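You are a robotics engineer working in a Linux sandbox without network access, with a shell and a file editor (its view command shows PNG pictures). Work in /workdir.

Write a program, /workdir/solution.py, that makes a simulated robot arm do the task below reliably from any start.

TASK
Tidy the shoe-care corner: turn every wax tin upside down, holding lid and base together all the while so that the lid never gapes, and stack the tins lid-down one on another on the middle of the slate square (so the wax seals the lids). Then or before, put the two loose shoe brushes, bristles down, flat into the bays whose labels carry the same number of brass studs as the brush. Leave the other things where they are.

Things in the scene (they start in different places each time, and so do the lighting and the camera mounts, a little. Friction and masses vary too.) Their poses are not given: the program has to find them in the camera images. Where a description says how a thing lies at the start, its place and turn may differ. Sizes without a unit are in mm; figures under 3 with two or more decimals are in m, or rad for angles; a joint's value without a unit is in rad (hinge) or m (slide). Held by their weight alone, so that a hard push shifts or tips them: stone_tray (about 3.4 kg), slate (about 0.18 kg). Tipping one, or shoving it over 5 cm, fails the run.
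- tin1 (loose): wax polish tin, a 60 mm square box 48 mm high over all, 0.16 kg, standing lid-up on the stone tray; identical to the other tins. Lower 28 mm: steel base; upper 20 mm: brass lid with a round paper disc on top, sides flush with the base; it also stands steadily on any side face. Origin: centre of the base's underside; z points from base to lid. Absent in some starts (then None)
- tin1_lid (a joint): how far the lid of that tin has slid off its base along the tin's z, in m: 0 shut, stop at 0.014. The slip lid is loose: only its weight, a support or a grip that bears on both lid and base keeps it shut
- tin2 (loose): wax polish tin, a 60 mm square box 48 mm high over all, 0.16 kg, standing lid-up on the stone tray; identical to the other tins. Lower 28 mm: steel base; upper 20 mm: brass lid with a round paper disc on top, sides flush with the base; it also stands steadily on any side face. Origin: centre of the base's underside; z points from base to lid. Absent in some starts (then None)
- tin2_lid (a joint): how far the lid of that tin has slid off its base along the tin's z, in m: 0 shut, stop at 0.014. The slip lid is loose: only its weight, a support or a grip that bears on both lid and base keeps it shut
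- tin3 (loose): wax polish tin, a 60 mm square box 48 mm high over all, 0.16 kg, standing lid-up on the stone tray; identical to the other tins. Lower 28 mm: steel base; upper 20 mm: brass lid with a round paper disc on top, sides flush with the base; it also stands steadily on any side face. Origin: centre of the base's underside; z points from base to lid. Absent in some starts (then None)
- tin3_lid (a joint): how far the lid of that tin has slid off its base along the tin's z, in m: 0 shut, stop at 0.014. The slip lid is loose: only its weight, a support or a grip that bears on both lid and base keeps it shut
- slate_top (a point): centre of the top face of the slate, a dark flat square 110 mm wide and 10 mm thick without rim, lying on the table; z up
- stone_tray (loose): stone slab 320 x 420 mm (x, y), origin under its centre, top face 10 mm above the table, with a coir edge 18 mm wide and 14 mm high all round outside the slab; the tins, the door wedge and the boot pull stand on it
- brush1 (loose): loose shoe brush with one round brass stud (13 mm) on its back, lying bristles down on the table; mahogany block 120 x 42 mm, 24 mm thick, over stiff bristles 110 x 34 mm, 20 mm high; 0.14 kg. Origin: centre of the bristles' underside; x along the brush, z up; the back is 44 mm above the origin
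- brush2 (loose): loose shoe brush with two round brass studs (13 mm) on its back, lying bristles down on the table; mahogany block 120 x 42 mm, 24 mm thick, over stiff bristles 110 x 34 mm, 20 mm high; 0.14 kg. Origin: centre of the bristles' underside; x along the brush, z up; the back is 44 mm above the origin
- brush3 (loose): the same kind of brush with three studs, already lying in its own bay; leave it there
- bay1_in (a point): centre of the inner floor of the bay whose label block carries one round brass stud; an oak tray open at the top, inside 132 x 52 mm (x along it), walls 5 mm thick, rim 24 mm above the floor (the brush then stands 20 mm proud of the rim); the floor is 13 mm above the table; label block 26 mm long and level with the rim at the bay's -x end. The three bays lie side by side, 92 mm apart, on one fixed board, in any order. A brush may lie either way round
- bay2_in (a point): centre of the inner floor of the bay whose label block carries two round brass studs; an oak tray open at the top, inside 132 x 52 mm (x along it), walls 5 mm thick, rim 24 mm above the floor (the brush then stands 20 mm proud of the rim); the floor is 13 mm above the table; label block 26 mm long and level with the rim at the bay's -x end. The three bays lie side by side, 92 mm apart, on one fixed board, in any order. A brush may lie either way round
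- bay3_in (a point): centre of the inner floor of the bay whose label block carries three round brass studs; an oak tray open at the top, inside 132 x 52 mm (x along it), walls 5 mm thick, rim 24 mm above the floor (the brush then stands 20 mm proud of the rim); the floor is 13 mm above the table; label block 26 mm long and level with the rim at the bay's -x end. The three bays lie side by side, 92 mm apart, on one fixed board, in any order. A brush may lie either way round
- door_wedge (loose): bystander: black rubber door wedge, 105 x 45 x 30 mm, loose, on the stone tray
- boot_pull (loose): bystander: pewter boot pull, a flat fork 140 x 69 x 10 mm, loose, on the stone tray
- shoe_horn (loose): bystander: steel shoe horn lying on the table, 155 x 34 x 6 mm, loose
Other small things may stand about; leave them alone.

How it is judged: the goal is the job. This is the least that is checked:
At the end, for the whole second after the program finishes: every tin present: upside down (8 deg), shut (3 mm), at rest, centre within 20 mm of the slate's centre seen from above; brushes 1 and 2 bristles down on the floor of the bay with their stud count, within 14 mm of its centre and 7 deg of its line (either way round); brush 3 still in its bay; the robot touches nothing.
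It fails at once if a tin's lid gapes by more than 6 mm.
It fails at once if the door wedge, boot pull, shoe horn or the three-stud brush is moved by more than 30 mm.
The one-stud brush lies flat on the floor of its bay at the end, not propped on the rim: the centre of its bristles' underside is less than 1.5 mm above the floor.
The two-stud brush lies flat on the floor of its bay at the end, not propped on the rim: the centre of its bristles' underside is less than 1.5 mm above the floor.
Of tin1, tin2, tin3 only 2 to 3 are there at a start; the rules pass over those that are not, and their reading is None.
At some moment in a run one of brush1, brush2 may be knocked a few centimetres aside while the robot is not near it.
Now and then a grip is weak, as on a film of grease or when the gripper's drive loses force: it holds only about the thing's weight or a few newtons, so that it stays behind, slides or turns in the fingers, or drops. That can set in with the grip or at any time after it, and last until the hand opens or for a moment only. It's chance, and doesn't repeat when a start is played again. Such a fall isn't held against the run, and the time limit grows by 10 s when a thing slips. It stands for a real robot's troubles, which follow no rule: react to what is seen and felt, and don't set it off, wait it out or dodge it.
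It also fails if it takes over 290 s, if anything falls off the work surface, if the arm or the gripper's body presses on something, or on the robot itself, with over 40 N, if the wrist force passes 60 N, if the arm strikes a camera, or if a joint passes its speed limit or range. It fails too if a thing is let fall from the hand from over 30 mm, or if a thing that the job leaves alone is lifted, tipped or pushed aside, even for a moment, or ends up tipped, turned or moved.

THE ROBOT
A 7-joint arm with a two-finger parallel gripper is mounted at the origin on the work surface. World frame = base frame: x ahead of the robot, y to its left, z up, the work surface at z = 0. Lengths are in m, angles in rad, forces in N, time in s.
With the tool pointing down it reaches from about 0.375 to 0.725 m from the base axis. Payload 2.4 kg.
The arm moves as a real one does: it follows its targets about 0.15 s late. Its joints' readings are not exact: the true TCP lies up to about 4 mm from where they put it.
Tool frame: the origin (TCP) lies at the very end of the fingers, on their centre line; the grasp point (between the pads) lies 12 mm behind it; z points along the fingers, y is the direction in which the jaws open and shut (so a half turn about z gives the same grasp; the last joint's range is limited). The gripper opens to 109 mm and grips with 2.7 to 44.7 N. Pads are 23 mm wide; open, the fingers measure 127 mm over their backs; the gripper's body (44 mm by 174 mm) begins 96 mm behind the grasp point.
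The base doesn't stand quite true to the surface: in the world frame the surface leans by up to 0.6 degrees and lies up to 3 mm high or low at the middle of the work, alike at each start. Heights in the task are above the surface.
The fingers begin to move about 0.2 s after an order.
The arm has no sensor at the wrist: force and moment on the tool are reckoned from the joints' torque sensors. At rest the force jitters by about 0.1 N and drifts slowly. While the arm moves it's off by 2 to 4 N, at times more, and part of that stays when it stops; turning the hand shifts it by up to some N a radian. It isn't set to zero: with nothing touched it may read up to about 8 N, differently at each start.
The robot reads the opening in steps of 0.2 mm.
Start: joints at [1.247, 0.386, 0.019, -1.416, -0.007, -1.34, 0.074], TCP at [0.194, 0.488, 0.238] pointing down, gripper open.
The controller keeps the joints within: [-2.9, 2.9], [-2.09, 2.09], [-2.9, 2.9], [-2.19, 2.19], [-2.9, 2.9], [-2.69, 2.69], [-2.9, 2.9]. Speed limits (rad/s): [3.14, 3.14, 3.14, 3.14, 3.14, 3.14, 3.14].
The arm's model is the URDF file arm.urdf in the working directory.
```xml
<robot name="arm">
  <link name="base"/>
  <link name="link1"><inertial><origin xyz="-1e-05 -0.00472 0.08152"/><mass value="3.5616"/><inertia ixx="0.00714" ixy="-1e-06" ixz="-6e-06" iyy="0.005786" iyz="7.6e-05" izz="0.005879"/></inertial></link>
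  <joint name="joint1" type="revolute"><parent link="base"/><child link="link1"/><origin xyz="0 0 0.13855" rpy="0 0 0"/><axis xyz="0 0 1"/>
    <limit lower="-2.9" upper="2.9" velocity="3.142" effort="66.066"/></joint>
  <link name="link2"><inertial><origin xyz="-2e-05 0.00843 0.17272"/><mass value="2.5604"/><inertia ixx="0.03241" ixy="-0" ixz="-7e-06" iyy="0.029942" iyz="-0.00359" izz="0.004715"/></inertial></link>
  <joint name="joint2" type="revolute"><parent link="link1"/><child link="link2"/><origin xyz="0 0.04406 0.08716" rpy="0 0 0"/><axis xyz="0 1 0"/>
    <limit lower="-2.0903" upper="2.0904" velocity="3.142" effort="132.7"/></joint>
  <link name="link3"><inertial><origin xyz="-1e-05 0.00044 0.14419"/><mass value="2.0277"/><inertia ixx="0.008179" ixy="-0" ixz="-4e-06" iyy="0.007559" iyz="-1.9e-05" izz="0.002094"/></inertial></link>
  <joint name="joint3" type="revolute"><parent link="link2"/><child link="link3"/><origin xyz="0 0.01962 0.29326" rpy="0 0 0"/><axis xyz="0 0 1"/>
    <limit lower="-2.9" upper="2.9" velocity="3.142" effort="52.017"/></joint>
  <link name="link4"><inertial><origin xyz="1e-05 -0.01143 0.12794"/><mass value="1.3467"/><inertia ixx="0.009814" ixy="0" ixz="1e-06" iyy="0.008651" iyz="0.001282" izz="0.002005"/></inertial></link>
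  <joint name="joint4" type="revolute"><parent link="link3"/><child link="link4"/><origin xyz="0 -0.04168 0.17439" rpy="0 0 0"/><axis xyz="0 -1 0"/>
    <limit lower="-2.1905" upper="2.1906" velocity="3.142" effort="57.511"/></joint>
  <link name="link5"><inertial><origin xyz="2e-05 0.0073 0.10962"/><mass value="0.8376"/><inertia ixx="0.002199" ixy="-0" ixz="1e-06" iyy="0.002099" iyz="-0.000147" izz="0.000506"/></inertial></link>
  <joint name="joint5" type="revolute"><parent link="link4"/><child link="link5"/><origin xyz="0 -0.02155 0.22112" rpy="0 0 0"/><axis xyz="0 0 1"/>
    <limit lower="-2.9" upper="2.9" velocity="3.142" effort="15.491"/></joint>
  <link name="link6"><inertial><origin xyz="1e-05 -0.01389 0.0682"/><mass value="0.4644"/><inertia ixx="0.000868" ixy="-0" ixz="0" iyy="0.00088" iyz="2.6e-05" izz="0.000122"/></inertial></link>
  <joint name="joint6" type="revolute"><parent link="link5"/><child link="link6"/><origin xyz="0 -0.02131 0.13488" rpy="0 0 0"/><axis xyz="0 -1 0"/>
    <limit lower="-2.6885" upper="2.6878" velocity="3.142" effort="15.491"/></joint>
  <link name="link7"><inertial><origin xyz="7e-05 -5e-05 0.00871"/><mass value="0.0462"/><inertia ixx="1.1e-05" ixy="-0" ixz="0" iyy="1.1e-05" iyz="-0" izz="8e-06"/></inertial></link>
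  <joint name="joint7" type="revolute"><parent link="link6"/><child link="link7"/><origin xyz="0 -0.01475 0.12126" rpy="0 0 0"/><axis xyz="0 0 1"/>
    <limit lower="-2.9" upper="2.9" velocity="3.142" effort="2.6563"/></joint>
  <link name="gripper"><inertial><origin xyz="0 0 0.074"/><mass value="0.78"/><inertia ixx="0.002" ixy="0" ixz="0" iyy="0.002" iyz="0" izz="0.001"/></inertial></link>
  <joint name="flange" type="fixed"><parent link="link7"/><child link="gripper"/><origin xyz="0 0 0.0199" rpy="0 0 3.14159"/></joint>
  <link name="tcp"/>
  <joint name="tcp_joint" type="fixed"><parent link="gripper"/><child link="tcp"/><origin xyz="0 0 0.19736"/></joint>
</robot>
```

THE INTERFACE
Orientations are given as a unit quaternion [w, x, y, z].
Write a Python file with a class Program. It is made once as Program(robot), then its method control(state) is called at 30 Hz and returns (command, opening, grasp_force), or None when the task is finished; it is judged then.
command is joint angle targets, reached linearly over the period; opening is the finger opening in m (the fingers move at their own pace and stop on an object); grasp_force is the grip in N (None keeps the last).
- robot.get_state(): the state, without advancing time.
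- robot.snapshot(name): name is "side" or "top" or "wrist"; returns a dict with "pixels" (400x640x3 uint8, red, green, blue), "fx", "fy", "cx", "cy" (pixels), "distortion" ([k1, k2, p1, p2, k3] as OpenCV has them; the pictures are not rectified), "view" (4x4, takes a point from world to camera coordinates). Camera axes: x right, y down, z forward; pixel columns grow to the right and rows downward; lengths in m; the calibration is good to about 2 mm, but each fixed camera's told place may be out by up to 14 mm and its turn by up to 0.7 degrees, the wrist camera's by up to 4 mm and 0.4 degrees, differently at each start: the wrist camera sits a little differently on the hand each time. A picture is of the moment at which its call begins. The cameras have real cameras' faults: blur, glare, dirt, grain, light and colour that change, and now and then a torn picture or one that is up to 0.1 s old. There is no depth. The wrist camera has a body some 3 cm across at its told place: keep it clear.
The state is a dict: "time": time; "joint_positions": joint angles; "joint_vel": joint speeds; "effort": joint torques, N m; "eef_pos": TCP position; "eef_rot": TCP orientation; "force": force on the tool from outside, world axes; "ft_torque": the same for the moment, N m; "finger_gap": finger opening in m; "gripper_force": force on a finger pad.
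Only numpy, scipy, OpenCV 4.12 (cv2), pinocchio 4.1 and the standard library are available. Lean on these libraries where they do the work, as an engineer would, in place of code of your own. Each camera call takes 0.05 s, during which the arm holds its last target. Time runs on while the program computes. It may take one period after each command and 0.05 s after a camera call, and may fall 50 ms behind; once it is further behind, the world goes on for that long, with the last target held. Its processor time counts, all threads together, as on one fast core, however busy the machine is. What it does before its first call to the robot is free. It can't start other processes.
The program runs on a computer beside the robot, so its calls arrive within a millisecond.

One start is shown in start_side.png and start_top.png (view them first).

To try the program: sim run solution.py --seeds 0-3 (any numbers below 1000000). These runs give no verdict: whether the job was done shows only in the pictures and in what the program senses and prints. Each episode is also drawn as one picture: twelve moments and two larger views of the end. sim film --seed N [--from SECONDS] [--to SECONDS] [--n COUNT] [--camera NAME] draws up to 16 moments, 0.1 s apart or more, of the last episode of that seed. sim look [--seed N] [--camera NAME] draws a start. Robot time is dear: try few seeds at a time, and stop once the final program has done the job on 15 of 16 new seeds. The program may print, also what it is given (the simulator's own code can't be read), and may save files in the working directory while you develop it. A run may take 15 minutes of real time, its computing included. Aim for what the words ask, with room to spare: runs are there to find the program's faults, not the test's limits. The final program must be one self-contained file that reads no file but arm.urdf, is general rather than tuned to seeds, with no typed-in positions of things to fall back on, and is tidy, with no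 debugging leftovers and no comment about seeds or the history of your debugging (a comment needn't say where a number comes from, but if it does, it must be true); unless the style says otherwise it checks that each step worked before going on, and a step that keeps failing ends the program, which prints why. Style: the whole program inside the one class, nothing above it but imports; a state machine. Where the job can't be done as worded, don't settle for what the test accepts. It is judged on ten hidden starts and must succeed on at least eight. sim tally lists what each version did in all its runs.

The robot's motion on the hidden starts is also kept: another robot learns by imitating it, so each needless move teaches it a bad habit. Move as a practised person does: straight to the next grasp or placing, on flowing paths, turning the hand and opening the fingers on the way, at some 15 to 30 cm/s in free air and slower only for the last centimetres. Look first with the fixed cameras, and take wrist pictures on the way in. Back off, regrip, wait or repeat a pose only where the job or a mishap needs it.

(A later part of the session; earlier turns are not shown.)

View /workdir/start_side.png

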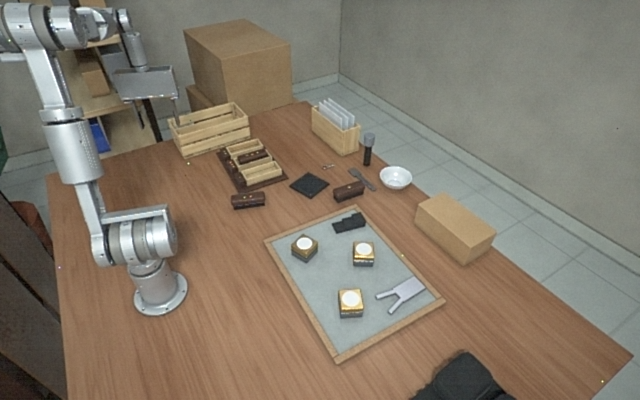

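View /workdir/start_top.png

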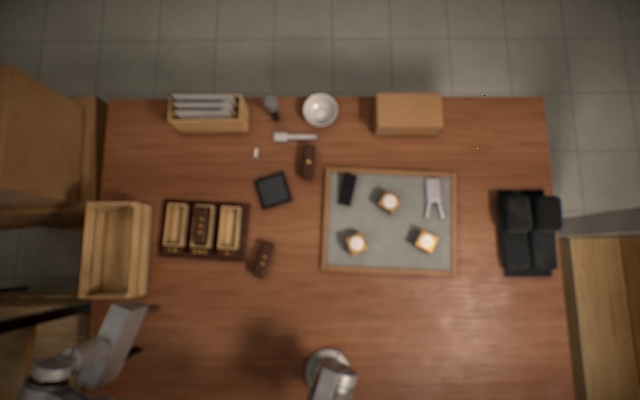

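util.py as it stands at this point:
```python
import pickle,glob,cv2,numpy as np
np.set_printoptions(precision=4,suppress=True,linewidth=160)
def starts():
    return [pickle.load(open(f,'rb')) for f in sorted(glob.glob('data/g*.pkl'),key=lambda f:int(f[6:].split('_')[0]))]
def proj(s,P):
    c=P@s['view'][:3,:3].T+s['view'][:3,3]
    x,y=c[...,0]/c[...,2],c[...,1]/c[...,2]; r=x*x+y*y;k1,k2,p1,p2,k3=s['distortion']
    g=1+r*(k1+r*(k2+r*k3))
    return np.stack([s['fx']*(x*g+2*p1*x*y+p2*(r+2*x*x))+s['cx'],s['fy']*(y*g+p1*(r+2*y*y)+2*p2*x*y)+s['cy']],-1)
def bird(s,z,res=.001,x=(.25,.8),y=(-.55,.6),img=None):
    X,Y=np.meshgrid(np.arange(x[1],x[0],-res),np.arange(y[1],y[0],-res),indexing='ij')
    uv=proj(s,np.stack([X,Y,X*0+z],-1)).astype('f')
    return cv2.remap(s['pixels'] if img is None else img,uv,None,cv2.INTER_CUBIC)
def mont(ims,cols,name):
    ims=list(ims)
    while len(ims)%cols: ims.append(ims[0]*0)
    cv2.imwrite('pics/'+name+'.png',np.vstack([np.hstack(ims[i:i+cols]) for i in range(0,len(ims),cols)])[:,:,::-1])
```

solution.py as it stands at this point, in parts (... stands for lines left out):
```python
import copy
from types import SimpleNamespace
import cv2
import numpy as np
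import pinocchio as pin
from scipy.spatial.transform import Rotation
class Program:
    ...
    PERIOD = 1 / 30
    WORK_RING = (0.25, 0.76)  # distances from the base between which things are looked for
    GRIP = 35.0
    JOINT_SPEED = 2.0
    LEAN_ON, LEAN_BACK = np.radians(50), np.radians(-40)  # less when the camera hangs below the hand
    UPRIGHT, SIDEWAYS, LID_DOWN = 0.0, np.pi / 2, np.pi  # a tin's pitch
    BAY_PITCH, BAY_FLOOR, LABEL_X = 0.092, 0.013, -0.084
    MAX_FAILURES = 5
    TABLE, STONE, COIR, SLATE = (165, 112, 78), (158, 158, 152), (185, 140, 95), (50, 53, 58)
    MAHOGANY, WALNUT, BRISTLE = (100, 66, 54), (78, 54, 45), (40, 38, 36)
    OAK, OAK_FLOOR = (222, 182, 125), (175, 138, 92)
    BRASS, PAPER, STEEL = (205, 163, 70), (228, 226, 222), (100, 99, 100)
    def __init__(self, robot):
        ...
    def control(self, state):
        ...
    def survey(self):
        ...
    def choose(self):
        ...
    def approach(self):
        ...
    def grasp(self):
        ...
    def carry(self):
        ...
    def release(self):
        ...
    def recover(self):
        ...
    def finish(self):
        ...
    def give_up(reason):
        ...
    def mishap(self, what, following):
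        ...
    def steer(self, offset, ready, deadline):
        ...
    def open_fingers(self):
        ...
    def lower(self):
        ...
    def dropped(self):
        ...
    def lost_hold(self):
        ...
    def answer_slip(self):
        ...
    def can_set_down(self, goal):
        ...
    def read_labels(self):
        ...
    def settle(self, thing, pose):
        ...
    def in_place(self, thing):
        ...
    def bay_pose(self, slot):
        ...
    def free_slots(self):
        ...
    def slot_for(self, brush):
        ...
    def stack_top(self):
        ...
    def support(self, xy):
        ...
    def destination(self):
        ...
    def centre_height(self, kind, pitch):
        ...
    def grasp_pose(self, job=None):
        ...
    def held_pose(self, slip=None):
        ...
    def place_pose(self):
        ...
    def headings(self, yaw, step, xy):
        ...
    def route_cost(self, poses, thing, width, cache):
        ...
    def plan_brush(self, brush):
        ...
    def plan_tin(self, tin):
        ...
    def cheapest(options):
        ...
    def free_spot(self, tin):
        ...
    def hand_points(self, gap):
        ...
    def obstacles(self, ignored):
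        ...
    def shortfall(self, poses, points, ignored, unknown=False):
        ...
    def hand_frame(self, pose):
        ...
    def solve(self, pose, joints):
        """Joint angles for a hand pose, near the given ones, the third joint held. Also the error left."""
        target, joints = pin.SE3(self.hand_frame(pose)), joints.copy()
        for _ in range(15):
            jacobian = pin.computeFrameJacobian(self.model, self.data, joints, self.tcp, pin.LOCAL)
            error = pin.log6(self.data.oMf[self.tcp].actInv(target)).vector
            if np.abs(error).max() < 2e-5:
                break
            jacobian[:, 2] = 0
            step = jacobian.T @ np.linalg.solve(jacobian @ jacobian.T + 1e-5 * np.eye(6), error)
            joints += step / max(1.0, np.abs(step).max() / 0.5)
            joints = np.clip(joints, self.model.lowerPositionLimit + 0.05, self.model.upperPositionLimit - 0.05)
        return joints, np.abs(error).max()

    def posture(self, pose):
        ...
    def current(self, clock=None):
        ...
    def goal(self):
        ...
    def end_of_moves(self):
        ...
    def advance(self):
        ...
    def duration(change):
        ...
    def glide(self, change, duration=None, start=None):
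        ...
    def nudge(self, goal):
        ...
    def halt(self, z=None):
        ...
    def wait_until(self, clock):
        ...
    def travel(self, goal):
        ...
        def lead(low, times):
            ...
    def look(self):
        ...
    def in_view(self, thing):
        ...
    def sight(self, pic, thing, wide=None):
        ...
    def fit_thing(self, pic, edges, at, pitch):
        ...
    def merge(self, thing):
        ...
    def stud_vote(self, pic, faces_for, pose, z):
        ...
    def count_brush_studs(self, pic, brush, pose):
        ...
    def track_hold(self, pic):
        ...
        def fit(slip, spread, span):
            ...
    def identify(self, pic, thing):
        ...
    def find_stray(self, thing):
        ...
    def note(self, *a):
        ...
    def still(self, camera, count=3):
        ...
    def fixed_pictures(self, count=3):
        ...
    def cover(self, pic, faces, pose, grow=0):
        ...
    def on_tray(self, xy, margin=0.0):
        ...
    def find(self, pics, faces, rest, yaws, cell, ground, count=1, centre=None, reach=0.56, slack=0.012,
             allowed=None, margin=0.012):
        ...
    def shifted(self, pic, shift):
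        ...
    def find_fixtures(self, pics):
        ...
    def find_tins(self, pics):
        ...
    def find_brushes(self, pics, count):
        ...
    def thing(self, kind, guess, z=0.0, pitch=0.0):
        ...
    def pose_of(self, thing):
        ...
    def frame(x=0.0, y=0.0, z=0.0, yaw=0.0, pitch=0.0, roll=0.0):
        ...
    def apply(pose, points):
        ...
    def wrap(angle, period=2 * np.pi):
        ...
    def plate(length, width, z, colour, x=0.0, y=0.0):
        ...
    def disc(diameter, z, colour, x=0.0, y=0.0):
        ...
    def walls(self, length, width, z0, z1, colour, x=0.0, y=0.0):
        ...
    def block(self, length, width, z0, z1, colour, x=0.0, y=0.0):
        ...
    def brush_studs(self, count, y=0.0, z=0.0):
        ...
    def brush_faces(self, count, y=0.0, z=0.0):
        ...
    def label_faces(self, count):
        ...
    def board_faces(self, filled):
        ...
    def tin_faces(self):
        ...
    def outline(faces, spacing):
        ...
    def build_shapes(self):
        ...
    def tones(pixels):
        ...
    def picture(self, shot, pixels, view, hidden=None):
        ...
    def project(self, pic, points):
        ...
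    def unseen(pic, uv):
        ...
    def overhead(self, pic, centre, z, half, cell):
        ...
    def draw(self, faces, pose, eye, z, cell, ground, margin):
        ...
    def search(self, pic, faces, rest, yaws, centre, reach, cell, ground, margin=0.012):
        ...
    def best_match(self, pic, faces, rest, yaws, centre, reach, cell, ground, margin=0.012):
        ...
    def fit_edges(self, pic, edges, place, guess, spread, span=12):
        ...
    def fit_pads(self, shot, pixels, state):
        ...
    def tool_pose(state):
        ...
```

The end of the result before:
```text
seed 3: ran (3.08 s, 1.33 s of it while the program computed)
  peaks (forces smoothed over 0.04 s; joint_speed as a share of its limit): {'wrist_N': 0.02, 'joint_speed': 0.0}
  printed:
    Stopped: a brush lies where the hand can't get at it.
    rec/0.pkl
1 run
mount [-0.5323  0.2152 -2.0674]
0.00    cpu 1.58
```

```bash
cd /workdir; cat > t3.py <<'E'
from util import *
import time
from solution import Program
class Fake:
    def __init__(s,d): s.d=d;s.k=0
    def get_state(s): return s.d['state']
    def snapshot(s,n): s.k+=1; return s.d[n][s.k%3]
if __name__=='__main__':
  for d in starts():
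    P=Program(Fake(d))
    try: next(P.survey())
    except StopIteration as e: pass
    o=[]
    for b in P.brushes:
        t=time.process_time();j=P.plan_brush(b);o.append(j and (np.degrees([j.heading,j.end_heading]).round(),round(time.process_time()-t,2)))
    for b in P.brushes: b.done=True;b.at[:2]=P.board.at[:2]
    P.joints=P.posture(np.r_[P.board.at[:2],.04,0,0])
    for b in sorted(P.tins,key=lambda t: np.linalg.norm(t.at[:2] - P.slate.at[:2])):
        t=time.process_time();j=P.plan_tin(b);t=time.process_time()-t
        b.pitch=np.pi/2;b.at[2]=.04;b.at[3]=j.end_heading;P.joints=P.posture(np.r_[b.at[:2],.03,j.end_heading,-.7])
        k=P.plan_tin(b)
        o.append((np.degrees([np.arctan2(b.at[1],b.at[0]),j.heading,j.end_heading,k.heading,k.lean,k.end_heading]).round(),k.place,round(t,2)))
        b.done=True;b.pitch=np.pi;b.at[:3]=np.r_[P.slate.at[:2],P.stack_top()-.024];P.joints=P.posture(np.r_[b.at[:3],k.end_heading,k.end_lean])
    print(str(o).replace('array',''))
E
sed -i 's/^            error = pin.log6(self.data.oMf\[self.tcp\].actInv(target)).vector/            error = pin.log6(pin.updateFramePlacement(self.model, self.data, self.tcp).actInv(target)).vector/' solution.py; python3 t3.py
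```

```text
Traceback (most recent call last):
  File "/workdir/t3.py", line 20, in <module>
    b.pitch=np.pi/2;b.at[2]=.04;b.at[3]=j.end_heading;P.joints=P.posture(np.r_[b.at[:2],.03,j.end_heading,-.7])
                                        ^^^^^^^^^^^^^
AttributeError: 'NoneType' object has no attribute 'end_heading'
```

```bash
cd /workdir; python3 -c "
from t3 import *
P=Program(Fake(starts()[3]))
print(P.joints,P.origin,P.solve(P.origin,P.joints))
print(P.solve(np.r_[.5,0,.1,0,0],np.array([0,.6,0,-1.4,0,-1.2,0.])))
print(P.solve(np.r_[.5,0,.1,0,0],P.joints), P.model.lowerPositionLimit,P.model.upperPositionLimit)
import pinocchio as pin
print(pin.computeFrameJacobian(P.model,P.data,P.joints,P.tcp,pin.LOCAL),P.data.oMf[P.tcp]);pin.framesForwardKinematics(P.model,P.data,P.joints);print(P.data.oMf[P.tcp])
"
```

```text
[ 1.2447  0.3857  0.022  -1.4193 -0.0047 -1.3378  0.0754] [0.193  0.4877 0.2372 1.1908 0.    ] (array([ 2.85  ,  0.4576,  0.022 , -2.1405,  2.85  , -1.3937,  2.51  ]), np.float64(2.600984282601804))
(array([-0.0124,  2.0404,  0.    , -2.1405, -0.0044, -1.2356,  0.0104]), np.float64(3.1415926535870278))
(array([ 2.85  ,  2.0342,  0.022 , -2.0441,  1.7587, -0.8684, -2.5058]), np.float64(3.1415926535870278)) [-2.9    -2.0903 -2.9    -2.1905 -2.9    -2.6885 -2.9   ] [2.9    2.0904 2.9    2.1906 2.9    2.6878 2.9   ]
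[[-0.0016  0.0122  0.0577  0.4195 -0.0331  0.3376  0.    ]
 [-0.5245  0.0013 -0.4847 -0.0296 -0.3278 -0.0255  0.    ]
 [ 0.0019  0.5238  0.0356 -0.3464  0.0351 -0.      0.    ]
 [-0.0014 -0.0538  0.3744  0.0742  0.9702  0.0753  0.    ]
 [-0.0036 -0.9985 -0.0236  0.9972 -0.0732  0.9972  0.    ]
 [-1.      0.0037 -0.927   0.0046  0.2309  0.      1.    ]]   R =
          -1 -2.65359e-06            0
 2.65359e-06           -1            0
           0            0            1
  p =       0       0 0.21726

  R =
   0.370899    0.928665 -0.00385871
   0.928672   -0.370902 7.01949e-05
-0.00136602 -0.00360951   -0.999993
  p = 0.193005  0.48769 0.237239
```

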